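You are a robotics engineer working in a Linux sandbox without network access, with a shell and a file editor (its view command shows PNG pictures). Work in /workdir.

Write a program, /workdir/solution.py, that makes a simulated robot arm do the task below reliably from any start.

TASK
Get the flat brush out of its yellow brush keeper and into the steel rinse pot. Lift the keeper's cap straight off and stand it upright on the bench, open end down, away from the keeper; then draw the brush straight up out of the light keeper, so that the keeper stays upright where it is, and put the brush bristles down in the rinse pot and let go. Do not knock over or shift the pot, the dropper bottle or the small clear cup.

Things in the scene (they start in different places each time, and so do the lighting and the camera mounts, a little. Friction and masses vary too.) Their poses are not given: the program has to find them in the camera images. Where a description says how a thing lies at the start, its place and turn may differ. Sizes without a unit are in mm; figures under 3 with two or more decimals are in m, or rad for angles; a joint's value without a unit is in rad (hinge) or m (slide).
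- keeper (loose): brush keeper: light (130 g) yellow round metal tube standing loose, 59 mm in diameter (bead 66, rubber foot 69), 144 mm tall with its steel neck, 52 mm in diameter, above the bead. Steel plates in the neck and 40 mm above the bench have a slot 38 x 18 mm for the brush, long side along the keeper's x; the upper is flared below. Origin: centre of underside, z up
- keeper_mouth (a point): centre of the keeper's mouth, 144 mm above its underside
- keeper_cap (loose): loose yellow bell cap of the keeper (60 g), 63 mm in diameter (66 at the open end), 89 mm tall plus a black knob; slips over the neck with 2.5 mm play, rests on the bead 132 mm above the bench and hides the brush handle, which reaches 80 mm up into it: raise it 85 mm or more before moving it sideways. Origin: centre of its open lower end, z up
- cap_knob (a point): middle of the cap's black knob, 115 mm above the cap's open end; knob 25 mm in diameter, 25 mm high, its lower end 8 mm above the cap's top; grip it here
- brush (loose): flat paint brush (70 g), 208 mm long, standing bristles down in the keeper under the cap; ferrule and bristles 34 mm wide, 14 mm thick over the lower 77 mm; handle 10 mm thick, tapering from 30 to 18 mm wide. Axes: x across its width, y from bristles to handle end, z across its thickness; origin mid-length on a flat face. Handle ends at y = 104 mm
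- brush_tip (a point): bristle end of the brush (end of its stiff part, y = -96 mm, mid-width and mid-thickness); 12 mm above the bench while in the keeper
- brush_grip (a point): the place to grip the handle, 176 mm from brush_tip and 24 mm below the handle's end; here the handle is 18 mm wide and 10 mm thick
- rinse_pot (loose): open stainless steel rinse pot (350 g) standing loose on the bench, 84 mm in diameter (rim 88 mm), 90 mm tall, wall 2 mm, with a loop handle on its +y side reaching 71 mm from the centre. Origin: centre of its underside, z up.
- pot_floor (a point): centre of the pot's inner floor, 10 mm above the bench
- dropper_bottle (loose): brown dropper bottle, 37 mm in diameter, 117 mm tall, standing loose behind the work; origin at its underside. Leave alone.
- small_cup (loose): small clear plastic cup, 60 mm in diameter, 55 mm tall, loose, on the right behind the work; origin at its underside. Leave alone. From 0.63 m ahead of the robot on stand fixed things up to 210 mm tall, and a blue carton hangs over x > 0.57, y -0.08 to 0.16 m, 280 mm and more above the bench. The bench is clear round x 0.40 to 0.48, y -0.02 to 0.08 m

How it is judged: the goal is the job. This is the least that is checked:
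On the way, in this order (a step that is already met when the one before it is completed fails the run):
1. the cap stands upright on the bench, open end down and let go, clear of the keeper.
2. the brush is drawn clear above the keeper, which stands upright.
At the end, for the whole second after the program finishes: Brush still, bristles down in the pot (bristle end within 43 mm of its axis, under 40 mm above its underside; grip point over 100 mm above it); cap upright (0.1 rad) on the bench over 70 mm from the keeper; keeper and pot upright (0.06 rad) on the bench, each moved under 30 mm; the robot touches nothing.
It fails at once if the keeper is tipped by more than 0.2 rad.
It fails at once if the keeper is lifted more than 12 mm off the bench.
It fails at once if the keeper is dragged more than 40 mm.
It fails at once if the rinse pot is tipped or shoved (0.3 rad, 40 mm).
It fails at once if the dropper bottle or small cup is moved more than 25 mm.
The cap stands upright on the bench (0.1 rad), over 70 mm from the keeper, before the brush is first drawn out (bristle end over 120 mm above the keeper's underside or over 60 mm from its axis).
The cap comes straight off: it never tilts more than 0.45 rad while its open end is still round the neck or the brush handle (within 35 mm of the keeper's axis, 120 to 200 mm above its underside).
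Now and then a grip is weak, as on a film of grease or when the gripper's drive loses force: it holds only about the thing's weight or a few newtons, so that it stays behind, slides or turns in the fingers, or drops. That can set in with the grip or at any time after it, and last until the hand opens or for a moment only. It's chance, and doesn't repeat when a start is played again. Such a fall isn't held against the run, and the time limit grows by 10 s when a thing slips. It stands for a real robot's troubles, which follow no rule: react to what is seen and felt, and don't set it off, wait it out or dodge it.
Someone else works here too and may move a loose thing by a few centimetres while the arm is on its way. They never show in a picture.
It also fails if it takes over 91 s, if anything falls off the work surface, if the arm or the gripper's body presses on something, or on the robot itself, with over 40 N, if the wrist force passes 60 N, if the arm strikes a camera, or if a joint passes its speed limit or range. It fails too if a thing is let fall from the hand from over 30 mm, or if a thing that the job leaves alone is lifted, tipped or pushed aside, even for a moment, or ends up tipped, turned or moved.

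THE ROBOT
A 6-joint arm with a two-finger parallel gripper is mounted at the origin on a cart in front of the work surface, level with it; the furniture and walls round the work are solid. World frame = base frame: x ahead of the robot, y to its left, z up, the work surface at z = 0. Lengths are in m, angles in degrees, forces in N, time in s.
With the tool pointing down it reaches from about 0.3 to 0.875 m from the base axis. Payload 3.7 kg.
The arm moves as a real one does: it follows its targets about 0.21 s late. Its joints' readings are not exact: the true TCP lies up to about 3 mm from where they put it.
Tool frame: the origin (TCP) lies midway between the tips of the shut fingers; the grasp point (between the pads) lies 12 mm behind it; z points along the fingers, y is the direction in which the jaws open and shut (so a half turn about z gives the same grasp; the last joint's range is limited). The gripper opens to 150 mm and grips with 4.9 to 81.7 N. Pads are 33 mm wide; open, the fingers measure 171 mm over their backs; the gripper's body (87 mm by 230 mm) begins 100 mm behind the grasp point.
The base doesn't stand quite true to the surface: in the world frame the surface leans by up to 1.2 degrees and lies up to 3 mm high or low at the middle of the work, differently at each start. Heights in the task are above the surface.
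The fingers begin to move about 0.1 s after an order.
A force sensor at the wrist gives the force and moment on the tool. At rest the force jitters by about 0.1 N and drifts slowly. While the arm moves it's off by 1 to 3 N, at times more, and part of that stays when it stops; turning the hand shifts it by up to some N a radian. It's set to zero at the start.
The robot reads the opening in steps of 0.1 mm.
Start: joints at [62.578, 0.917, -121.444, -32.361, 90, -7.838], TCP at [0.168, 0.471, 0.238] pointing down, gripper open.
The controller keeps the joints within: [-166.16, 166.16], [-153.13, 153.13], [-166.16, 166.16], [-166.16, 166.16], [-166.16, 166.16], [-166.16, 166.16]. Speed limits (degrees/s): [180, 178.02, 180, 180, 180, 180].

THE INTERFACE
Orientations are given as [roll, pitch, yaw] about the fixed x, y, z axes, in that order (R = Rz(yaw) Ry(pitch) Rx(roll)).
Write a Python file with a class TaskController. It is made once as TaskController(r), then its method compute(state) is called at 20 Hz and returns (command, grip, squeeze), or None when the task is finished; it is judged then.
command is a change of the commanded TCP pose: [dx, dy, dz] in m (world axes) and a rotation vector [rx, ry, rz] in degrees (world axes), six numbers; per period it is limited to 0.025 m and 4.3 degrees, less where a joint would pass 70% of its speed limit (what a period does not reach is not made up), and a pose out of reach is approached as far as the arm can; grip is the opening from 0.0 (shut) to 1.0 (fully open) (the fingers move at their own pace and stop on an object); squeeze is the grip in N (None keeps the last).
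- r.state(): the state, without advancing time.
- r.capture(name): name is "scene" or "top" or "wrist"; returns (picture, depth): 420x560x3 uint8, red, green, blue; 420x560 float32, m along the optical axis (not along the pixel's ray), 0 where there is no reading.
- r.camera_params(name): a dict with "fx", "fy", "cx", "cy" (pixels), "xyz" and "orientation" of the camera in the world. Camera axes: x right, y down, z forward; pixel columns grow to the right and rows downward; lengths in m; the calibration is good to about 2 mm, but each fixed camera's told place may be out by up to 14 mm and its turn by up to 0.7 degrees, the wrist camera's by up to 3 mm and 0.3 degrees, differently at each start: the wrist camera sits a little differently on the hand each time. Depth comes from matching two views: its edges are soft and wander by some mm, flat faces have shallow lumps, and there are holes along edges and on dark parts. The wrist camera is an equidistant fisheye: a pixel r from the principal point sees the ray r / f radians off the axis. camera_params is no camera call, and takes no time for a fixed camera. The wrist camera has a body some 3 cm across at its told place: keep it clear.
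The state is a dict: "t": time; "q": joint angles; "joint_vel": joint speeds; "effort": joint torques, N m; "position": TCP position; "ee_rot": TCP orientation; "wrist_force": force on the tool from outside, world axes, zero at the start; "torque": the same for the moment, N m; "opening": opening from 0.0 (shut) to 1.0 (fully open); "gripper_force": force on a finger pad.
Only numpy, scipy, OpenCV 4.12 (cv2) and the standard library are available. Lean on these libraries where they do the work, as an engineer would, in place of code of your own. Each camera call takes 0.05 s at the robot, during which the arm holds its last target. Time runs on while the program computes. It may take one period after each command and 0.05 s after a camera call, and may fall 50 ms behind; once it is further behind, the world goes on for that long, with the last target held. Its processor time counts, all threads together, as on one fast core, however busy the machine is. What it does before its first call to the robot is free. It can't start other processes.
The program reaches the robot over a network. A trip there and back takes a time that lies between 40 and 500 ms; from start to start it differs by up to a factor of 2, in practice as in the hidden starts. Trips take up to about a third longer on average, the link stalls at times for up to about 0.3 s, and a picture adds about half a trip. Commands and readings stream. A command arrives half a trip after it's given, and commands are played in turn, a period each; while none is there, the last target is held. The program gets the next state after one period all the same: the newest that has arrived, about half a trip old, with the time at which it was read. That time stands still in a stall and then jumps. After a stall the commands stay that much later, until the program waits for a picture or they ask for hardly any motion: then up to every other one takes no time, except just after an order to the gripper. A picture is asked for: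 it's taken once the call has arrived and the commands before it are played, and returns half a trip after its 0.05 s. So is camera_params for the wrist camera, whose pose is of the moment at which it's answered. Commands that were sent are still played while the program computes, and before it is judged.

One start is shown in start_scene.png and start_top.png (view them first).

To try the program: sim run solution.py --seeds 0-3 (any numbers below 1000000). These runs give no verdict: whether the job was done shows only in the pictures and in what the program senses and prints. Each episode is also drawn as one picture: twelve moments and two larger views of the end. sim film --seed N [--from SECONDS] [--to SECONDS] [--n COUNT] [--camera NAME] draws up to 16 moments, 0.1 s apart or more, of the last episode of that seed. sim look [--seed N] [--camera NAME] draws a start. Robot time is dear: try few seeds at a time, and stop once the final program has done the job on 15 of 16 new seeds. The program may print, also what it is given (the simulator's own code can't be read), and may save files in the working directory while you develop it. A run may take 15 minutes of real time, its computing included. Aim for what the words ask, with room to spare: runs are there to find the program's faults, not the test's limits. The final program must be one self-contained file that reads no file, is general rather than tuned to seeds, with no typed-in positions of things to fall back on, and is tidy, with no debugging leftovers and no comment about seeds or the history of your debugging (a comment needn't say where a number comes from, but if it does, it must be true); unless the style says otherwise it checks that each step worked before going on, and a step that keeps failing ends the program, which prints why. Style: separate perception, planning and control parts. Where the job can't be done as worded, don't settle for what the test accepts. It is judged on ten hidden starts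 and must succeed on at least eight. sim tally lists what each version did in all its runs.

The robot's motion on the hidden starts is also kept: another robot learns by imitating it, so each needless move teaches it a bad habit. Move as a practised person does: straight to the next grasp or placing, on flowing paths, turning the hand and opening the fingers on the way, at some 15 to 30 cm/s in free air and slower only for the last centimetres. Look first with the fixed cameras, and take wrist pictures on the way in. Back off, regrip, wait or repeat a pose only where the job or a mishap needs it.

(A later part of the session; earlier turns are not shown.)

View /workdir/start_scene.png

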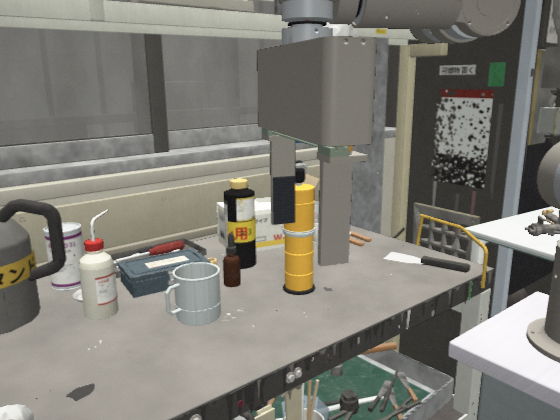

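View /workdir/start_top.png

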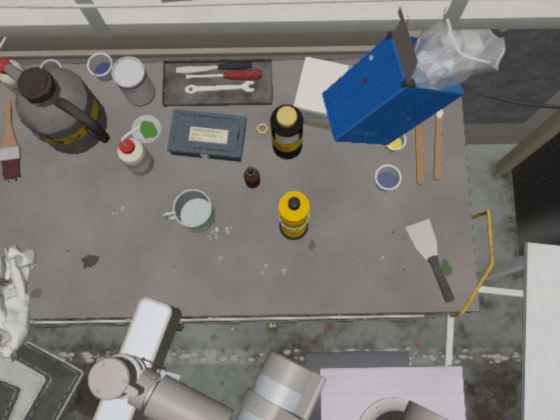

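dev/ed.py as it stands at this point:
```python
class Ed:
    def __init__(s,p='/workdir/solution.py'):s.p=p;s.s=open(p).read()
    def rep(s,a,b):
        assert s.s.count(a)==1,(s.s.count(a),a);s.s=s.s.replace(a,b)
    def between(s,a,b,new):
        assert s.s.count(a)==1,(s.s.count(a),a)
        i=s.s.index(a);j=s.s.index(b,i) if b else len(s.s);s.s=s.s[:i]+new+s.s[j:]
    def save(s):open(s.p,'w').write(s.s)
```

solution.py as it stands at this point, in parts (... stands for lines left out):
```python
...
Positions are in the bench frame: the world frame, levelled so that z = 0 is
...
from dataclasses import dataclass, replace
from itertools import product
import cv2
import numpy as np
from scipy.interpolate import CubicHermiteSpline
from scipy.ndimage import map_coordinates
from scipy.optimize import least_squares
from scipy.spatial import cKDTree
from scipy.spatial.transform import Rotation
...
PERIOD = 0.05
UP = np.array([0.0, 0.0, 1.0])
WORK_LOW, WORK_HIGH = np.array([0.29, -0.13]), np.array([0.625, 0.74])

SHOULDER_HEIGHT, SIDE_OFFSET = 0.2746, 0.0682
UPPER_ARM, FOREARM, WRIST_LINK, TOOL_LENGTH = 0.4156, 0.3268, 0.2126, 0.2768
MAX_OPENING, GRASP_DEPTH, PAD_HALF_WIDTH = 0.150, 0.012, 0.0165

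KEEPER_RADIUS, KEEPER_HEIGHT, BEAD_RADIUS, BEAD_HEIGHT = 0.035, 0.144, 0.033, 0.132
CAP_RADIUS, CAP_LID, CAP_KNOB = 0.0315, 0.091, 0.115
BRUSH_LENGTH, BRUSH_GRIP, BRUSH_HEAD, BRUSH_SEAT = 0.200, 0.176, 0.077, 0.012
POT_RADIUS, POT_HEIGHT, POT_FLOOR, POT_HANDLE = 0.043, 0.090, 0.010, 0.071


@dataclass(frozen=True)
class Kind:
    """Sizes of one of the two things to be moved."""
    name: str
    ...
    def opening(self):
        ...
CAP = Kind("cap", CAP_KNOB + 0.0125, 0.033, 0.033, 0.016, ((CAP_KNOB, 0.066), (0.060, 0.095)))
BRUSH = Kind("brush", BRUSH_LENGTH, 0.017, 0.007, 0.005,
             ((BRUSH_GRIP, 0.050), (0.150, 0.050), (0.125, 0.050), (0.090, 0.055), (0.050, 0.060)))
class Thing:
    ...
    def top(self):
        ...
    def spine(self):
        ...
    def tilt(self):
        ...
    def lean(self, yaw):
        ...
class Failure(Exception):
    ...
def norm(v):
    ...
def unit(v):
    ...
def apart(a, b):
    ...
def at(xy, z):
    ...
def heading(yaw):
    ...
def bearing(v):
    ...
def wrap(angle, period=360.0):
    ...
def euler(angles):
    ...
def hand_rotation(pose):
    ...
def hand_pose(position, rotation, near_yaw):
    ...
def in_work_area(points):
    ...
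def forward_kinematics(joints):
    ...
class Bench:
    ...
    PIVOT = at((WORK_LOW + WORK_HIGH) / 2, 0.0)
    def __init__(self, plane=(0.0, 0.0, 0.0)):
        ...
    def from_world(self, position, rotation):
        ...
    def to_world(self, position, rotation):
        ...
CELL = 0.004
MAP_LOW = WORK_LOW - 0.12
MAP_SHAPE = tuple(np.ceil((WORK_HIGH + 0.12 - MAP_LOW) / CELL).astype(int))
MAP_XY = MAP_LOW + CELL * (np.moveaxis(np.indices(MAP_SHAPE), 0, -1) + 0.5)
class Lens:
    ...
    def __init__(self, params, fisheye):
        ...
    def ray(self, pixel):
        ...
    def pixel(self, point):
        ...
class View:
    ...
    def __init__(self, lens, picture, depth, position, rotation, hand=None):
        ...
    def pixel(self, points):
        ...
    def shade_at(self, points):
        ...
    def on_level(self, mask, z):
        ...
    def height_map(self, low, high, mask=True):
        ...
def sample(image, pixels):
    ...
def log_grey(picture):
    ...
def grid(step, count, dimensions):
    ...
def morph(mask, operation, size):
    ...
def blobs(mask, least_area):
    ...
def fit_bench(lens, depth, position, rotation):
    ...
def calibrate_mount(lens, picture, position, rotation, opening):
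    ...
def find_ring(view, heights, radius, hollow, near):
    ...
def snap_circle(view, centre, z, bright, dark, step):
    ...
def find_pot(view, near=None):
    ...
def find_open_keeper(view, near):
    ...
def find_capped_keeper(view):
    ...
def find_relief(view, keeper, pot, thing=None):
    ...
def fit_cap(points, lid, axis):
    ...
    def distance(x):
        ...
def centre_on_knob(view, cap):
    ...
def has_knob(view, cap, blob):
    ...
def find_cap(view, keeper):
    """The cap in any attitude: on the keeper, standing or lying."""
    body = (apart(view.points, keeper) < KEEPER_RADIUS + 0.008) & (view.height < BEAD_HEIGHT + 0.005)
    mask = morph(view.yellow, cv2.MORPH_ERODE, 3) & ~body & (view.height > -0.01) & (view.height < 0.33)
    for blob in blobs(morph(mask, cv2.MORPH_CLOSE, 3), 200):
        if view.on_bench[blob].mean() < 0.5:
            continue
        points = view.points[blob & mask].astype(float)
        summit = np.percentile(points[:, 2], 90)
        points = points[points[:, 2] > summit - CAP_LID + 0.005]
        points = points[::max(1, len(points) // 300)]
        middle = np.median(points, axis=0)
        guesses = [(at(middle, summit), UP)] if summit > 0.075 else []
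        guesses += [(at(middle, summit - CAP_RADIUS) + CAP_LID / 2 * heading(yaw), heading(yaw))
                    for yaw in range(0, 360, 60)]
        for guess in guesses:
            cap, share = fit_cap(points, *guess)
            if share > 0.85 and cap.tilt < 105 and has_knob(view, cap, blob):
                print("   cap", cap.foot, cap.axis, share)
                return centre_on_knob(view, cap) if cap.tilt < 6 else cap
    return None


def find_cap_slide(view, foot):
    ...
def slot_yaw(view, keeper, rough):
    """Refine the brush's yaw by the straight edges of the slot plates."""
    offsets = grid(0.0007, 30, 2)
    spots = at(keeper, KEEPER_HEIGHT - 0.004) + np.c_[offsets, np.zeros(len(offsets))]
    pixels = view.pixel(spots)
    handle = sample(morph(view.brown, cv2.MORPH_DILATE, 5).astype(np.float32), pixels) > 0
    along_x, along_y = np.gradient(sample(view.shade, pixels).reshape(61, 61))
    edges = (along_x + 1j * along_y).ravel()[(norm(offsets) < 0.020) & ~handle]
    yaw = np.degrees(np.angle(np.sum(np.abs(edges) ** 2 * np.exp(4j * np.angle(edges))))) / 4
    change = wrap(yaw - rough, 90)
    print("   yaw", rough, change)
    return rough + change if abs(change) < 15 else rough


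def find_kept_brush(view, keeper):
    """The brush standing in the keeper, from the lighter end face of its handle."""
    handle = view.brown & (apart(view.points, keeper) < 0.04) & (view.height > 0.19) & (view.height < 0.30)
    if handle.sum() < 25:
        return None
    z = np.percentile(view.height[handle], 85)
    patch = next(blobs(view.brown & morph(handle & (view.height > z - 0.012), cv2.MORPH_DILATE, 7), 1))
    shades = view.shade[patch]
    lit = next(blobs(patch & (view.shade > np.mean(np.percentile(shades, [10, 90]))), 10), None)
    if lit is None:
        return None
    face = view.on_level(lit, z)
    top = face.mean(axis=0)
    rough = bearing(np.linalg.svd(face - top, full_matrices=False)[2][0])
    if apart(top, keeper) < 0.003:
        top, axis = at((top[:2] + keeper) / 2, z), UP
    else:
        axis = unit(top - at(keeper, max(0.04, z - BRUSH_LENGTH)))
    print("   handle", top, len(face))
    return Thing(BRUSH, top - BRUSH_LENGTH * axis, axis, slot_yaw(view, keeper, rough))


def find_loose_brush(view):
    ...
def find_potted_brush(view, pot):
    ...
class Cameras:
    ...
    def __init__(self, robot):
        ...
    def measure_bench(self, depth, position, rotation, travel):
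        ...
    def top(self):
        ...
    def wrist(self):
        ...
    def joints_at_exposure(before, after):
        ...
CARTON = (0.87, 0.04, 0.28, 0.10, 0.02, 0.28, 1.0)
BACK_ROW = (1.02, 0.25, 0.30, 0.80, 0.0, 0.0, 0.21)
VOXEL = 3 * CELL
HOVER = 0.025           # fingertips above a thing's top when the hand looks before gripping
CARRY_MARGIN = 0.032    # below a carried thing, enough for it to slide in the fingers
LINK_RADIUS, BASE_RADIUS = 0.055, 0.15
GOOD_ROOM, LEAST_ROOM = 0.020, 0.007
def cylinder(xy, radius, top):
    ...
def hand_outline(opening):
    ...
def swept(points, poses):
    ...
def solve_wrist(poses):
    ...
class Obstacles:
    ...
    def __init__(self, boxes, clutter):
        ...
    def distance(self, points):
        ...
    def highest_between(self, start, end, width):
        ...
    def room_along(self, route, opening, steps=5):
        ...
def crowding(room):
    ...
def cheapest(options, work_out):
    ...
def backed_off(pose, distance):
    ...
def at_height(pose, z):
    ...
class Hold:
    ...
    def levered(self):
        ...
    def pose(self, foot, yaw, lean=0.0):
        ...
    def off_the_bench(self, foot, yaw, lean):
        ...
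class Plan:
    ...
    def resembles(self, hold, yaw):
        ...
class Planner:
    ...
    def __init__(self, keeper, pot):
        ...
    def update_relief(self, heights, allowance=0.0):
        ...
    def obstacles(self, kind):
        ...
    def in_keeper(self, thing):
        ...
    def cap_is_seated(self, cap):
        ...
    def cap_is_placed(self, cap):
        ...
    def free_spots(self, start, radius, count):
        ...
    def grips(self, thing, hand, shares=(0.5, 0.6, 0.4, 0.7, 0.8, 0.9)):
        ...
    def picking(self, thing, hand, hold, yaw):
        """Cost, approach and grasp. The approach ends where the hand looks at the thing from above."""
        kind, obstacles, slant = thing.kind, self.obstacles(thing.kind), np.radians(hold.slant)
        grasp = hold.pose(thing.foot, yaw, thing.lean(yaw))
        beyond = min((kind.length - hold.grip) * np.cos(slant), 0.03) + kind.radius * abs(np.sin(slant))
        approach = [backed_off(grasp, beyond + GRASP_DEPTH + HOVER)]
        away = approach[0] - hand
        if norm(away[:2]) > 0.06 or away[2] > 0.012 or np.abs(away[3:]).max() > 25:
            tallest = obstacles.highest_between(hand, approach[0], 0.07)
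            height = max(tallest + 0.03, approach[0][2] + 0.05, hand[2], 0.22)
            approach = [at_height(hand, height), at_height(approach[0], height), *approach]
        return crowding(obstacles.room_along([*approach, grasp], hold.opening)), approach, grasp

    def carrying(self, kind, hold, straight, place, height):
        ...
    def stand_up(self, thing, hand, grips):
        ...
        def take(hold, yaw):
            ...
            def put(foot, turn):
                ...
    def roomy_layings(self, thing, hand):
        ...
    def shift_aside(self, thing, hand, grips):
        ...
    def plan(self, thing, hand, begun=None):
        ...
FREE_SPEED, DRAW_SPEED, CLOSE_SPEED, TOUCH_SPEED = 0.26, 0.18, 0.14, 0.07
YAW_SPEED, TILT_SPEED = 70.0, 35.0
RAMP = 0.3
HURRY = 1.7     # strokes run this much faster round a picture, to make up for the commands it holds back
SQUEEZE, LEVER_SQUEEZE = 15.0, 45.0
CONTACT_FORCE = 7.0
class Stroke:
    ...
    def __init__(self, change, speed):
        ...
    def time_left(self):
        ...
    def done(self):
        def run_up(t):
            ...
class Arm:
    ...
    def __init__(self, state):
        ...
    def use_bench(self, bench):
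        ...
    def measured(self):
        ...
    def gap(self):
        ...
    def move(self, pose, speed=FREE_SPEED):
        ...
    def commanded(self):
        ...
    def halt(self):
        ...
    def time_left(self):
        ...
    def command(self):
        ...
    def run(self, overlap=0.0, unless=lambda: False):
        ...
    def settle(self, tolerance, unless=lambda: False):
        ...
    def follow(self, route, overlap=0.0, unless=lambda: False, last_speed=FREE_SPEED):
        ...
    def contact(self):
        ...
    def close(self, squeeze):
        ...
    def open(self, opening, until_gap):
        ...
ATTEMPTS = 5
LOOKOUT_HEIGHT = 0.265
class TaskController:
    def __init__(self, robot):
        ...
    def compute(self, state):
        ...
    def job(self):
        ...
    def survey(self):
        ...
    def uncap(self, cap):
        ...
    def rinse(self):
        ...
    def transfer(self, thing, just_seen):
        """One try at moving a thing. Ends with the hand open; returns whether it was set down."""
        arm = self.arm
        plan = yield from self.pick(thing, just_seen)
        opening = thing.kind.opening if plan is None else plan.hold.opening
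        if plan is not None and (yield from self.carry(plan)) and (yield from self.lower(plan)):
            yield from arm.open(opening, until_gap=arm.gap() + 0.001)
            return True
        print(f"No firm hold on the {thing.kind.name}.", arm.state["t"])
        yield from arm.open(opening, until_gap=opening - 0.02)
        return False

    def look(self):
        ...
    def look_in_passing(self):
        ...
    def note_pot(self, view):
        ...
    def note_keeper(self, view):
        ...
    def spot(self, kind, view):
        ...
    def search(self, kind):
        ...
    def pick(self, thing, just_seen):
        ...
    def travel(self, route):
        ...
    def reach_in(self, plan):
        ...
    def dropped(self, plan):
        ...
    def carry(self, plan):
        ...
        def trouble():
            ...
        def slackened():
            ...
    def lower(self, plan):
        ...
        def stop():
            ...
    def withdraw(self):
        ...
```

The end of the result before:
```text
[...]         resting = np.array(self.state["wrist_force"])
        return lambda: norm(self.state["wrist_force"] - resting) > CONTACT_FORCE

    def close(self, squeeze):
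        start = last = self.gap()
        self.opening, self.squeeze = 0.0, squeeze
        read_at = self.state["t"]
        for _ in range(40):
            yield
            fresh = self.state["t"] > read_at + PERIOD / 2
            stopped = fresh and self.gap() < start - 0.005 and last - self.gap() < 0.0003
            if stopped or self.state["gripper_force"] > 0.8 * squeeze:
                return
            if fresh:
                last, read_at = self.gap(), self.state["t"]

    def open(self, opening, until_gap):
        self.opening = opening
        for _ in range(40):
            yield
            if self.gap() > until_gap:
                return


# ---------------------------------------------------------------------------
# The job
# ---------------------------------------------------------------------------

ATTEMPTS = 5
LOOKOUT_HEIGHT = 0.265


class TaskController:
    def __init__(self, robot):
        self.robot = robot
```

```bash
cd /workdir; python3 - <<'E'
import sys,re;sys.path.insert(0,'dev')
from ed import Ed
e=Ed();rep=e.rep;between=e.between
rep('''    """Refine the brush's yaw by the straight edges of the slot plates."""''','''    """The yaw of the keeper's slot, from the straight edges of its plates and the handle's rough yaw."""''')
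between("    change = wrap(yaw - rough, 90)","def find_kept_brush",'''    # That leaves a quarter turn open: the slot runs along the longer edges and the handle's width.
    lengthwise = -np.sum(edges ** 2) / np.sum(np.abs(edges) ** 2) + 0.5 * np.exp(2j * np.radians(rough))
    return yaw if (lengthwise * np.exp(-2j * np.radians(yaw))).real > 0 else yaw + 90


''')
rep("if share > 0.85 and","if share > 0.8 and")
rep('''        if norm(away[:2]) > 0.06 or away[2] > 0.012 or np.abs(away[3:]).max() > 25:
            tallest = obstacles.highest_between(hand, approach[0], 0.07)
            height = max(tallest + 0.03, approach[0][2] + 0.05, hand[2], 0.22)
            approach = [at_height(hand, height), at_height(approach[0], height), *approach]
''','''        near = norm(away[:2]) < 0.07 and abs(away[4]) < 25 and abs(away[5]) < (25 if hold.levered else 100)
        if not near or away[2] > 0.012:
            height = max(approach[0][2], hand[2])
            if not near:
                height = max(height, approach[0][2] + 0.05, obstacles.highest_between(hand, approach[0], 0.07) + 0.03, 0.22)
            approach = [at_height(hand, height), at_height(approach[0], height), *approach]
''')
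rep("BRUSH_LENGTH, BRUSH_GRIP, BRUSH_HEAD, BRUSH_SEAT = 0.200, 0.176, 0.077, 0.012","BRUSH_LENGTH, BRUSH_GRIP, BRUSH_SEAT = 0.200, 0.176, 0.012")
rep("POT_RADIUS, POT_HEIGHT, POT_FLOOR, POT_HANDLE = 0.043, 0.090, 0.010, 0.071","POT_RADIUS, POT_HEIGHT, POT_FLOOR = 0.043, 0.090, 0.010")
e.s=re.sub(r'(?m)^ *print\("(   |look"|mount").*\n','',e.s)
rep('''{thing.kind.name}.", arm.state["t"])''','''{thing.kind.name}.")''')
e.save()
E
sed -n '/^# Planning/,/^# Control/p' solution.py; sed -n '/^class TaskController/,$p' solution.py
```

```text
# Planning
# ---------------------------------------------------------------------------

# Obstacles are upright rounded boxes: centre xy, half sizes xy, corner radius, bottom, top.
CARTON = (0.87, 0.04, 0.28, 0.10, 0.02, 0.28, 1.0)
BACK_ROW = (1.02, 0.25, 0.30, 0.80, 0.0, 0.0, 0.21)
VOXEL = 3 * CELL

HOVER = 0.025           # fingertips above a thing's top when the hand looks before gripping
CARRY_MARGIN = 0.032    # below a carried thing, enough for it to slide in the fingers
LINK_RADIUS, BASE_RADIUS = 0.055, 0.15
GOOD_ROOM, LEAST_ROOM = 0.020, 0.007


def cylinder(xy, radius, top):
    return xy[0], xy[1], 0.0, 0.0, radius, 0.0, top


def hand_outline(opening):
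    """Points in the tool frame on the fingers, and on the gripper's body and camera."""
    fingers = [(x, side * (opening / 2 + out), z) for x in (-PAD_HALF_WIDTH, PAD_HALF_WIDTH)
               for side in (-1, 1) for out in (0.0, 0.011) for z in (0.0, -0.04, -0.08)]
    body = [(x, y, z) for x in (-0.0435, 0.0, 0.0435) for y in np.linspace(-0.115, 0.115, 11)
            for z in (-0.112, -0.17, -0.23)]
    camera = [(0.092, y, z) for y in (-0.041, -0.005) for z in (-0.19, -0.225)]
    return np.array(fingers), np.array(body + camera)


def swept(points, poses):
    """Where points given in the tool frame are at each of the poses."""
    return (poses[:, None, :3] + points @ hand_rotation(poses).inv().as_matrix()).reshape(-1, 3)


def solve_wrist(poses):
    """Inverse kinematics along a path: whether the arm can follow it, and points along its wrist."""
    axes = hand_rotation(poses).as_matrix()
    tool_x, tool_z = axes[:, :, 0], axes[:, :, 2]
    outer = poses[:, :3] - TOOL_LENGTH * tool_z
    q1 = np.arctan2(outer[:, 1], outer[:, 0]) - np.arcsin(np.minimum(SIDE_OFFSET / norm(outer[:, :2]), 1))
    ahead, left = np.c_[np.cos(q1), np.sin(q1), 0 * q1], np.c_[-np.sin(q1), np.cos(q1), 0 * q1]
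    q5 = np.arccos(-np.sum(tool_z * left, axis=1))
    pitch = np.arctan2(-tool_z[:, 2], np.sum(tool_z * ahead, axis=1))
    link = np.sin(pitch)[:, None] * ahead + np.cos(pitch)[:, None] * UP
    inner = outer - WRIST_LINK * link
    q6 = np.degrees(np.arctan2(-np.sum(tool_x * np.cross(-tool_z, link), axis=1), np.sum(tool_x * link, axis=1)))
    forward = np.sum(inner * ahead, axis=1)
    span = np.hypot(forward, inner[:, 2] - SHOULDER_HEIGHT)
    able = (np.all((span > 0.18) & (span < 0.72) & (forward > 0.08)) and np.all(np.abs(np.degrees(q5) - 90) < 62)
            and np.all(np.abs(q6) < 160) and np.all(np.abs(np.diff(q6)) < 120))
    return able, np.vstack([outer, (outer + inner) / 2, inner])


class Obstacles:
    """Rounded boxes, and a tree of points that fill the clutter."""

    def __init__(self, boxes, clutter):
        self.boxes, self.clutter = np.array(boxes), clutter

    def distance(self, points):
        boxes = self.boxes
        aside = norm(np.maximum(np.abs(points[:, None, :2] - boxes[:, :2]) - boxes[:, 2:4], 0)) - boxes[:, 4]
        above = np.maximum(points[:, None, 2] - boxes[:, 6], boxes[:, 5] - points[:, None, 2])
        to_clutter = self.clutter.query(points, distance_upper_bound=0.09)[0].min() - VOXEL / 2
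        return min(np.hypot(np.maximum(aside, 0), np.maximum(above, 0)).min(), to_clutter)

    def highest_between(self, start, end, width):
        """Top of the tallest standing obstacle within width of the straight way."""
        way = np.linspace(start[:2], end[:2], 10)[:, None]
        posts = self.boxes[np.all(self.boxes[:, 2:4] == 0, axis=1)]
        posts = posts[norm(way - posts[:, :2]).min(axis=0) < width + posts[:, 4]]
        clutter = self.clutter.data[norm(way - self.clutter.data[:, :2]).min(axis=0) < width]
        return np.max(np.r_[posts[:, 6], clutter[:, 2], 0.0])

    def room_along(self, route, opening, steps=5):
        """The robot's least clearance along a list of poses; negative if it cannot follow them."""
        poses = np.vstack([np.linspace(a, b, steps + 1)[1:] for a, b in zip(route, route[1:])])
        able, wrist = solve_wrist(poses)
        if not able:
            return -1.0
        fingers, body = (swept(outline, poses) for outline in hand_outline(opening))
        return min(self.distance(np.vstack([fingers, body])), body[:, 2].min(), norm(body[:, :2]).min() - BASE_RADIUS,
                   self.distance(wrist) - LINK_RADIUS, wrist[:, 2].min() - LINK_RADIUS)


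def crowding(room):
    """Cost of a tight route, in degrees of hand turning that are worth spending to avoid it."""
    return np.inf if room < LEAST_ROOM else 60.0 * max(GOOD_ROOM - room, 0.0) / (GOOD_ROOM - LEAST_ROOM)


def cheapest(options, work_out):
    """Options are (base cost, ...); work_out(...) gives (further cost, result). Returns (cost, result)."""
    best = (np.inf, None)
    for base, *option in sorted(options, key=lambda option: option[0]):
        if base >= best[0]:
            break
        further, result = work_out(*option)
        if base + further < best[0]:
            best = (base + further, result)
    return best


def backed_off(pose, distance):
    return np.r_[pose[:3] - hand_rotation(pose).apply(distance * UP), pose[3:]]


def at_height(pose, z):
    return np.r_[pose[:2], z, pose[3:]]


@dataclass(frozen=True)
class Hold:
    """How a thing sits in the hand. Its axis lies in the plane between the jaws."""
    grip: float         # along its axis from its foot to the grasp point
    opening: float      # of the fingers before and after
    slant: float        # angle between the thing and the fingers
    shift: float = 0.0  # of the grasp point off the axis, to keep the fingers off the bench

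    @property
    def levered(self):
        """Whether the thing is picked up far from upright, so that its weight twists the grip."""
        return abs(self.slant) > 25

    def pose(self, foot, yaw, lean=0.0):
        """The hand's pose on a thing that leans towards yaw."""
        along = hand_rotation(np.array([0, 0, 0, 0, lean, yaw])).apply([self.shift, 0.0, -self.grip])
        return backed_off(np.r_[foot + along, 0.0, lean + self.slant, yaw], -GRASP_DEPTH)

    def off_the_bench(self, foot, yaw, lean):
        pose = self.pose(foot, yaw, lean)
        short = 0.003 + PAD_HALF_WIDTH * abs(np.sin(np.radians(pose[4]))) - pose[2]
        return replace(self, shift=-short / np.sin(np.radians(lean))) if short > 0 and abs(lean) > 45 else self


@dataclass
class Plan:
    """One pick and put."""
    kind: Kind
    hold: Hold
    approach: list          # poses up to the one from which the hand looks
    grasp: np.ndarray
    straight: np.ndarray    # the thing is lined up with the keeper, if it is in or on it
    lift: np.ndarray        # straight above that, at carrying height
    place: np.ndarray
    upright: bool = True    # False if the thing is only laid down where there is more room

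    def resembles(self, hold, yaw):
        return hold.grip == self.hold.grip and abs(hold.slant - self.hold.slant) < 5 and abs(yaw - self.grasp[5]) < 14


class Planner:
    """Knows where things stand, and chooses grasps, places and routes among them."""

    def __init__(self, keeper, pot):
        self.keeper, self.pot, self.cap = keeper, pot, None
        self.relief, self.clutter = np.zeros(MAP_SHAPE, np.float32), None

    def update_relief(self, heights, allowance=0.0):
        """Take over the heights that were seen, plus an allowance for softened depth."""
        seen = np.isfinite(heights)
        self.relief[seen] = np.where(heights > 0.018, heights + allowance, 0.0)[seen]
        self.relief = cv2.medianBlur(self.relief, 5)    # drops the streaks that depth edges leave
        tops = cv2.dilate(self.relief, np.ones((3, 3), np.uint8))[1::3, 1::3]
        columns = [MAP_XY[1::3, 1::3][tops > z] for z in np.arange(0.0, 0.3, VOXEL)]
        self.clutter = cKDTree(np.vstack([np.c_[xy, np.full(len(xy), (layer + 0.5) * VOXEL)]
                                          for layer, xy in enumerate(columns)]))

    def obstacles(self, kind):
        """Everything but the thing to be moved."""
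        other = (cylinder(self.keeper, 0.015, BRUSH_SEAT + BRUSH_LENGTH) if kind is CAP
                 else cylinder(self.cap, CAP.radius, CAP.length))
        return Obstacles([CARTON, BACK_ROW, other, cylinder(self.keeper, KEEPER_RADIUS, KEEPER_HEIGHT),
                          cylinder(self.pot, POT_RADIUS + 0.005, POT_HEIGHT)], self.clutter)

    def in_keeper(self, thing):
        return apart(thing.foot, self.keeper) < KEEPER_RADIUS and thing.top[2] > KEEPER_HEIGHT + 0.04

    def cap_is_seated(self, cap):
        return cap.tilt < 6 and abs(cap.foot[2] - BEAD_HEIGHT) < 0.008

    def cap_is_placed(self, cap):
        return (cap.tilt < 6 and abs(cap.foot[2]) < 0.006 and apart(cap.foot, self.keeper) > 0.095
                and apart(cap.foot, self.pot) > POT_RADIUS + CAP.radius + 0.01)

    def free_spots(self, start, radius, count):
        """Places with that much room: near, away from the bench's edge, the keeper in the camera's view."""
        to_clutter = CELL * cv2.distanceTransform((self.relief == 0).astype(np.uint8), cv2.DIST_L2, 5)
        spots = MAP_XY[::4, ::4][to_clutter[::4, ::4] > radius]
        spots = spots[in_work_area(spots - 0.06) & in_work_area(spots + [0.09, 0.10]) & (norm(spots) > 0.39)]
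        for other, size in ((self.keeper, 0.075), (self.pot, 0.085), (self.cap, 0.05)):
            if other is not None:
                spots = spots[apart(spots, other) > radius + size]
        past_pot = apart(np.linspace(start[:2], spots, 8), self.pot).min(axis=0)
        cost = (apart(spots, start) + 2 * np.maximum(0.10 - past_pot, 0)
                + np.maximum(WORK_LOW[0] + 0.14 - spots[:, 0], 0) + np.maximum(spots[:, 0] - self.keeper[0], 0))
        chosen = []
        for spot in spots[np.argsort(cost)]:
            if all(apart(spot, other) > 0.6 * radius for other in chosen):
                chosen.append(spot)
                if len(chosen) == count:
                    break
        return chosen

    def grips(self, thing, hand, shares=(0.5, 0.6, 0.4, 0.7, 0.8, 0.9)):
        """Ways (cost, hold, yaw) to take the thing. One far from upright is taken slantwise:
        the hand takes a share of its tilt, and tilts by the rest to stand it up."""
        if thing.flat is not None or thing.tilt < 12:
            if thing.flat is None:
                yaws = [(abs(yaw), yaw) for yaw in np.arange(-90.0, 166.0, 15.0)]
            else:   # on the handle's flat faces rather than its edges
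                yaws = [(abs(yaw - hand[5]) + 200 * (i % 2), yaw)
                        for i, yaw in enumerate(wrap(thing.flat, 180) + 90 * np.arange(-2, 4))]
            return [(cost + 8 * abs(slant), Hold(*thing.kind.grips[0], slant), yaw)
                    for cost, yaw in yaws for slant in (0.0, -20.0, 20.0)]
        grips = thing.kind.grips
        if thing.tilt < 45:
            grips, shares = grips[:1], (0.0, 0.5, 1.0)
        options = []
        for yaw in bearing(-thing.axis) + 180 * np.arange(-2, 3):
            lean = thing.lean(yaw)
            for (i, grip), (j, share) in product(enumerate(grips), enumerate(shares)):
                hold = Hold(*grip, -share * lean).off_the_bench(thing.foot, yaw, lean)
                unseen = 60 * (hold.slant < 0)
                if -150 < yaw < 210:
                    options.append((abs(yaw - hand[5]) / 3 + 40 * i + 25 * j + unseen, hold, yaw))
        return options

    def picking(self, thing, hand, hold, yaw):
        """Cost, approach and grasp. The approach ends where the hand looks at the thing from above."""
        kind, obstacles, slant = thing.kind, self.obstacles(thing.kind), np.radians(hold.slant)
        grasp = hold.pose(thing.foot, yaw, thing.lean(yaw))
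        beyond = min((kind.length - hold.grip) * np.cos(slant), 0.03) + kind.radius * abs(np.sin(slant))
        approach = [backed_off(grasp, beyond + GRASP_DEPTH + HOVER)]
        away = approach[0] - hand
        near = norm(away[:2]) < 0.07 and abs(away[4]) < 25 and abs(away[5]) < (25 if hold.levered else 100)
        if not near or away[2] > 0.012:
            height = max(approach[0][2], hand[2])
            if not near:
                height = max(height, approach[0][2] + 0.05, obstacles.highest_between(hand, approach[0], 0.07) + 0.03, 0.22)
            approach = [at_height(hand, height), at_height(approach[0], height), *approach]
        return crowding(obstacles.room_along([*approach, grasp], hold.opening)), approach, grasp

    def carrying(self, kind, hold, straight, place, height):
        """Cost and lift pose of the way from straight to place at the given height."""
        obstacles = self.obstacles(kind)
        if obstacles.room_along([backed_off(place, 0.05), place], hold.opening, steps=2) < LEAST_ROOM:
            return np.inf, None
        lift = at_height(straight, max(height, straight[2] + 0.03))
        return crowding(obstacles.room_along([straight, lift, at_height(place, lift[2]), place], hold.opening)), lift

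    def stand_up(self, thing, hand, grips):
        """The best plan that stands the cap on the bench or the brush in the pot, or None."""
        kind, obstacles = thing.kind, self.obstacles(thing.kind)
        feet = ([at(spot, 0.001) for spot in self.free_spots(thing.foot, 0.075, 4)] if kind is CAP
                else [at(self.pot, POT_FLOOR + 0.002)])

        def take(hold, yaw):
            cost, approach, grasp = self.picking(thing, hand, hold, yaw)
            if cost == np.inf:
                return cost, None
            straight = hold.pose(at(self.keeper, thing.foot[2] + 0.0003 * thing.tilt), yaw) if self.in_keeper(thing) else grasp

            def put(foot, turn):
                place = hold.pose(foot, yaw + turn)
                tallest = obstacles.highest_between(straight, place, kind.length if hold.levered else kind.radius + 0.025)
                further, lift = self.carrying(kind, hold, straight, place, tallest + CARRY_MARGIN + place[2] - foot[2])
                return further, Plan(kind, hold, approach, grasp, straight, lift, place)

            turns = np.arange(-180, 181, 20) if hold.levered else np.arange(-90, 91, 15)
            further, plan = cheapest([(abs(turn) / (3 if hold.levered else 1) + 5 * rank, foot, turn)
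                                      for rank, foot in enumerate(feet) for turn in turns], put)
            return cost + further, plan

        return cheapest(grips, take)[1]

    def roomy_layings(self, thing, hand):
        """(turn, thing) for places where the thing could lie and be stood up from."""
        kind, obstacles = thing.kind, self.obstacles(thing.kind)
        for spot, turn in product(self.free_spots(thing.foot, 0.085, 10), sorted(range(-180, 180, 30), key=abs)):
            axis = heading(bearing(thing.axis) + turn)
            laid = Thing(kind, at(spot, kind.lying_height + 0.001) - axis * kind.length / 2, axis)
            if obstacles.distance(laid.spine) > kind.radius + 0.025 and in_work_area(laid.spine - 0.03).all():
                above = np.r_[spot, 0.3, 0.0, 0.0, hand[5]]
                slantwise = [grip for grip in self.grips(laid, above, shares=(0.5,)) if grip[1].slant > 0]
                if self.stand_up(laid, above, slantwise[:1]) is not None:
                    yield turn, laid

    def shift_aside(self, thing, hand, grips):
        """A plan that lays a hemmed-in thing down where there is more room, or None."""
        kind, obstacles, picks = thing.kind, self.obstacles(thing.kind), []
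        for base, hold, yaw in grips:
            cost, approach, grasp = self.picking(thing, hand, hold, yaw)
            if cost < np.inf:
                picks.append((base + cost, hold, approach, grasp))
        picks.sort(key=lambda pick: pick[0])
        for turn, laid in self.roomy_layings(thing, hand) if picks else []:
            for (_, hold, approach, grasp), rise in product(picks[:6], (0.04, 0.13, 0.19, 0.26)):
                place = hold.pose(laid.foot, grasp[5] + turn, laid.lean(grasp[5] + turn))
                way = np.linspace(at_height(grasp, grasp[2] + rise), at_height(place, grasp[2] + rise), 15)
                held = hand_rotation(grasp).inv().apply(thing.spine - grasp[:3])
                if obstacles.distance(swept(held, way)) > kind.radius + 0.01:
                    cost, lift = self.carrying(kind, hold, grasp, place, way[0, 2])
                    if cost < np.inf:
                        return Plan(kind, hold, approach, grasp, grasp, lift, place, upright=False)
        return None

    def plan(self, thing, hand, begun=None):
        """How to move the thing. The grip of a plan already begun is kept if it still works."""
        ways = [(self.stand_up, self.grips(thing, hand))]
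        if thing.tilt > 45:
            ways.append((self.shift_aside, self.grips(thing, hand, shares=(1.0, 0.75, 1.25))))
        if begun is not None:
            ways = [(method, [grip for grip in grips if begun.resembles(*grip[1:])]) for method, grips in ways] + ways
        for method, grips in ways:
            plan = method(thing, hand, grips)
            if plan is not None:
                return plan
        raise Failure(f"there is no room to take the {thing.kind.name} from where it is")


# ---------------------------------------------------------------------------
# Control
class TaskController:
    def __init__(self, robot):
        self.robot = robot
        self.arm = Arm(robot.state())
        self.cameras = self.planner = None
        self.brush_yaw = 0.0    # until the cap is off and the brush shows
        self.script = self.job()

    def compute(self, state):
        self.arm.state = state
        try:
            next(self.script)
        except StopIteration:
            print("Done: the cap stands on the bench and the brush is in the pot.")
            return None
        except Failure as failure:
            print(f"Stopped: {failure}.")
            return None
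        return self.arm.command()

    def job(self):
        yield from self.uncap(self.survey())
        yield from self.rinse()

    def survey(self):
        """Lay out the scene from the top camera; returns the cap."""
        self.cameras = Cameras(self.robot)
        self.arm.use_bench(self.cameras.bench)
        for _ in range(ATTEMPTS):
            view = self.cameras.top()
            keeper, pot = find_capped_keeper(view), find_pot(view)
            if keeper is not None and pot is not None:
                self.planner = Planner(keeper, pot)
                self.planner.update_relief(find_relief(view, keeper, pot), allowance=0.025)
                return Thing(CAP, at(keeper, BEAD_HEIGHT), UP)
        raise Failure("the top camera does not show the " + ("keeper" if keeper is None else "pot"))

    def uncap(self, cap):
        """Stand the cap on the bench."""
        planner = self.planner
        for attempt in range(ATTEMPTS):
            placed = yield from self.transfer(cap, just_seen=attempt > 0)
            cap = self.spot(CAP, self.look()) if abs(self.arm.goal[4]) < 15 else None
            if cap is None or not (planner.cap_is_seated(cap) or placed and planner.cap_is_placed(cap)):
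                yield from self.withdraw()
                cap, _ = yield from self.search(CAP)
            if planner.cap_is_placed(cap):
                planner.cap = cap.foot
                return
            print("The cap does not stand clear of the keeper yet: taking it again.")
        raise Failure("the cap could not be stood on the bench")

    def rinse(self):
        """Put the brush into the pot."""
        brush = Thing(BRUSH, at(self.planner.keeper, BRUSH_SEAT), UP, self.brush_yaw)
        for attempt in range(ATTEMPTS):
            placed = yield from self.transfer(brush, just_seen=attempt > 0)
            brush = None if placed else self.spot(BRUSH, self.look())
            if brush is None or brush.flat is None or brush.foot[2] > BRUSH_SEAT + 0.005:
                yield from self.withdraw()
                brush, view = yield from self.search(BRUSH)
                if find_potted_brush(view, self.planner.pot) is not None:
                    return
            print("The brush is not in the pot yet: taking it again.")
        raise Failure("the brush could not be put into the pot")

    def transfer(self, thing, just_seen):
        """One try at moving a thing. Ends with the hand open; returns whether it was set down."""
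        arm = self.arm
        plan = yield from self.pick(thing, just_seen)
        opening = thing.kind.opening if plan is None else plan.hold.opening
        if plan is not None and (yield from self.carry(plan)) and (yield from self.lower(plan)):
            yield from arm.open(opening, until_gap=arm.gap() + 0.001)
            return True
        print(f"No firm hold on the {thing.kind.name}.")
        yield from arm.open(opening, until_gap=opening - 0.02)
        return False

    def look(self):
        view = self.cameras.wrist()
        self.arm.state = self.robot.state()
        self.arm.use_bench(self.cameras.bench)
        return view

    def look_in_passing(self):
        if self.arm.time_left() > 0:
            self.arm.hurried = 2
            while self.arm.hurried:
                yield
            self.arm.hurried = 3
        return self.look()

    def note_pot(self, view):
        pot = find_pot(view, self.planner.pot)
        if pot is not None:
            self.planner.pot = pot
        return pot is not None

    def note_keeper(self, view):
        keeper = find_open_keeper(view, self.planner.keeper)
        if keeper is not None:
            self.planner.keeper = keeper

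    def spot(self, kind, view):
        """The cap or the brush in a wrist picture; keeps the keeper's place up to date."""
        planner = self.planner
        if kind is BRUSH:
            self.note_keeper(view)
            return find_kept_brush(view, planner.keeper) or find_potted_brush(view, planner.pot) or find_loose_brush(view)
        cap = find_cap(view, planner.keeper)
        if cap is not None and planner.cap_is_seated(cap):
            planner.keeper = cap.foot[:2]
        return cap

    def search(self, kind):
        """Find the thing at rest after the hand has let go of it or lost it."""
        arm, planner, last = self.arm, self.planner, None
        sidesteps = [(-0.03, 0.08), (0.0, -0.16), (0.06, 0.08)]
        for _ in range(40):
            view = self.look()
            thing = self.spot(kind, view)
            if thing is not None:
                if kind is CAP and planner.cap_is_seated(thing):
                    return thing, view
                if last is not None and norm(thing.top - last.top) + norm(thing.foot - last.foot) / 4 < 0.005:
                    if thing.top[2] < 0.14:
                        self.note_pot(view)
                        planner.update_relief(find_relief(view, planner.keeper, planner.pot, thing))
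                    return thing, view
                last = thing
                yield from arm.run()
            elif sidesteps:
                height = max(arm.goal[2], LOOKOUT_HEIGHT + 0.05)
                route = [at_height(arm.goal, height), np.r_[arm.goal[:2] + sidesteps.pop(0), height, 0.0, 0.0, arm.goal[5]]]
                if planner.obstacles(kind).room_along([arm.goal, *route], kind.opening) > LEAST_ROOM:
                    yield from arm.follow(route)
            else:
                break
        raise Failure(f"the {kind.name} is not to be seen at rest")

    def pick(self, thing, just_seen):
        """Go to the thing, correcting by wrist pictures, and grip it. Returns the plan, or None."""
        arm, plan = self.arm, None
        for _ in range(2 * ATTEMPTS):
            plan = self.planner.plan(thing, arm.goal, plan)
            arm.opening = plan.hold.opening
            error = plan.grasp - arm.goal
            ahead, aside, deeper = np.abs(hand_rotation(plan.grasp).inv().apply(error[:3]))
            if just_seen and ahead < 0.03 and aside < 0.015 and deeper < 0.012 and np.abs(error[3:]).max() < 15:
                arm.move(plan.grasp, TOUCH_SPEED)
                if norm(error[:3]) > 0.004 or norm(error[3:]) > 6:
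                    yield from arm.run()
                yield from arm.close(LEVER_SQUEEZE if plan.hold.levered else SQUEEZE)
                return None if self.dropped(plan) else plan
            arrived = False
            if not just_seen or len(plan.approach) > 1:
                yield from self.travel(plan.approach)
            else:
                arrived = yield from self.reach_in(plan)
            view = yield from self.look_in_passing()
            seen, just_seen = self.spot(thing.kind, view), True
            if seen is None and not arrived:    # at the grasp itself the fingers may hide it
                return None
            thing = seen or thing
            if not arrived:
                self.note_pot(view)
        return None

    def travel(self, route):
        """Take the empty hand to its next look, rising on the way if it starts in the open."""
        arm = self.arm
        if len(route) == 3 and apart(arm.goal, route[-1]) > 0.2 and arm.goal[2] > 0.22:
            arm.move(route[0], CLOSE_SPEED)
            arm.move(route[1])
            route = route[2:]
        yield from arm.follow(route, 0.35, last_speed=CLOSE_SPEED)

    def reach_in(self, plan):
        """From above the thing to the grasp, lining up first; backs off and returns False on a bump."""
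        arm = self.arm
        direction = hand_rotation(plan.grasp).apply(UP)
        arm.move(backed_off(plan.grasp, (plan.grasp - arm.goal)[:3] @ direction), CLOSE_SPEED)
        yield from arm.run(0.45)
        arm.move(plan.grasp, CLOSE_SPEED)
        if (yield from arm.run(unless=arm.contact())):
            return True
        arm.move(plan.approach[-1], CLOSE_SPEED)
        yield from arm.run()
        return False

    def dropped(self, plan):
        return self.arm.gap() < plan.kind.least_gap

    def carry(self, plan):
        """Draw the thing straight up and bring it to just above its place."""
        arm = self.arm

        def trouble():
            return self.dropped(plan) or norm(arm.state["wrist_force"]) > 25

        def slackened():
            early = arm.commanded()[2] < plan.grasp[2] + 0.5 * (plan.lift[2] - plan.grasp[2])
            return early and arm.state["gripper_force"] < 0.5 * arm.squeeze

        arm.move(plan.straight, TOUCH_SPEED)
        yield from arm.run(RAMP)
        arm.move(plan.lift, DRAW_SPEED)
        if not (yield from arm.run(RAMP, lambda: trouble() or slackened())):
            if not self.dropped(plan):
                arm.move(plan.straight, CLOSE_SPEED)
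                touched = arm.contact()
                yield from arm.settle(0.005, lambda: touched() or self.dropped(plan))
            return False
        above = plan.place[2] + (POT_HEIGHT + 0.01 if plan.kind is BRUSH and plan.upright else 0.03)
        route = [at_height(plan.place, plan.lift[2]), at_height(plan.place, min(above, plan.lift[2]))]
        if (yield from arm.follow(route, 0.35, trouble, 0.22 if plan.kind is CAP else DRAW_SPEED)):
            return True
        if not self.dropped(plan):
            raise Failure(f"the {plan.kind.name} ran into something")
        return False

    def lower(self, plan):
        """Look once more at the place and the held thing, then set it down."""
        arm, place = self.arm, plan.place
        if plan.upright and plan.kind is CAP:
            view = yield from self.look_in_passing()
            slide = find_cap_slide(view, view.hand[:3] - plan.hold.pose(np.zeros(3), place[5])[:3])
            if slide > 0.002 and not plan.hold.levered:
                place = at_height(place, place[2] + slide)
            self.note_keeper(view)
            brush = find_kept_brush(view, self.planner.keeper)
            if brush is not None:
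                self.brush_yaw = brush.flat
        elif plan.upright:
            if not self.note_pot((yield from self.look_in_passing())):
                yield from arm.run()
                self.note_pot(self.look())
            place = plan.hold.pose(at(self.planner.pot, POT_FLOOR + 0.002), place[5])
            arm.move(at_height(place, arm.goal[2]), CLOSE_SPEED)
            yield from arm.run(0.3)
        touched = arm.contact()

        def stop():
            return touched() or self.dropped(plan)

        if arm.goal[2] > place[2] + 0.04:
            arm.move(at_height(place, place[2] + 0.02), DRAW_SPEED)
        if (yield from arm.run(0.3, stop)):
            arm.move(place, TOUCH_SPEED)
            yield from arm.settle(0.004, stop)
        if self.dropped(plan):
            return False
        if arm.measured()[2] > place[2] + 0.035:
            raise Failure(f"the {plan.kind.name} met something on its way down")
        return True

    def withdraw(self):
        """Raise the open hand to where the camera sees what it has let go of."""
        arm = self.arm
        route = [backed_off(arm.goal, 0.06)] if abs(arm.goal[4]) > 15 else [arm.goal]
        route.append(at_height(route[0], max(route[0][2], LOOKOUT_HEIGHT)))
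        route.append(np.r_[arm.goal[:2], route[1][2], 0.0, 0.0, arm.goal[5]])
        yield from arm.follow(route)
```

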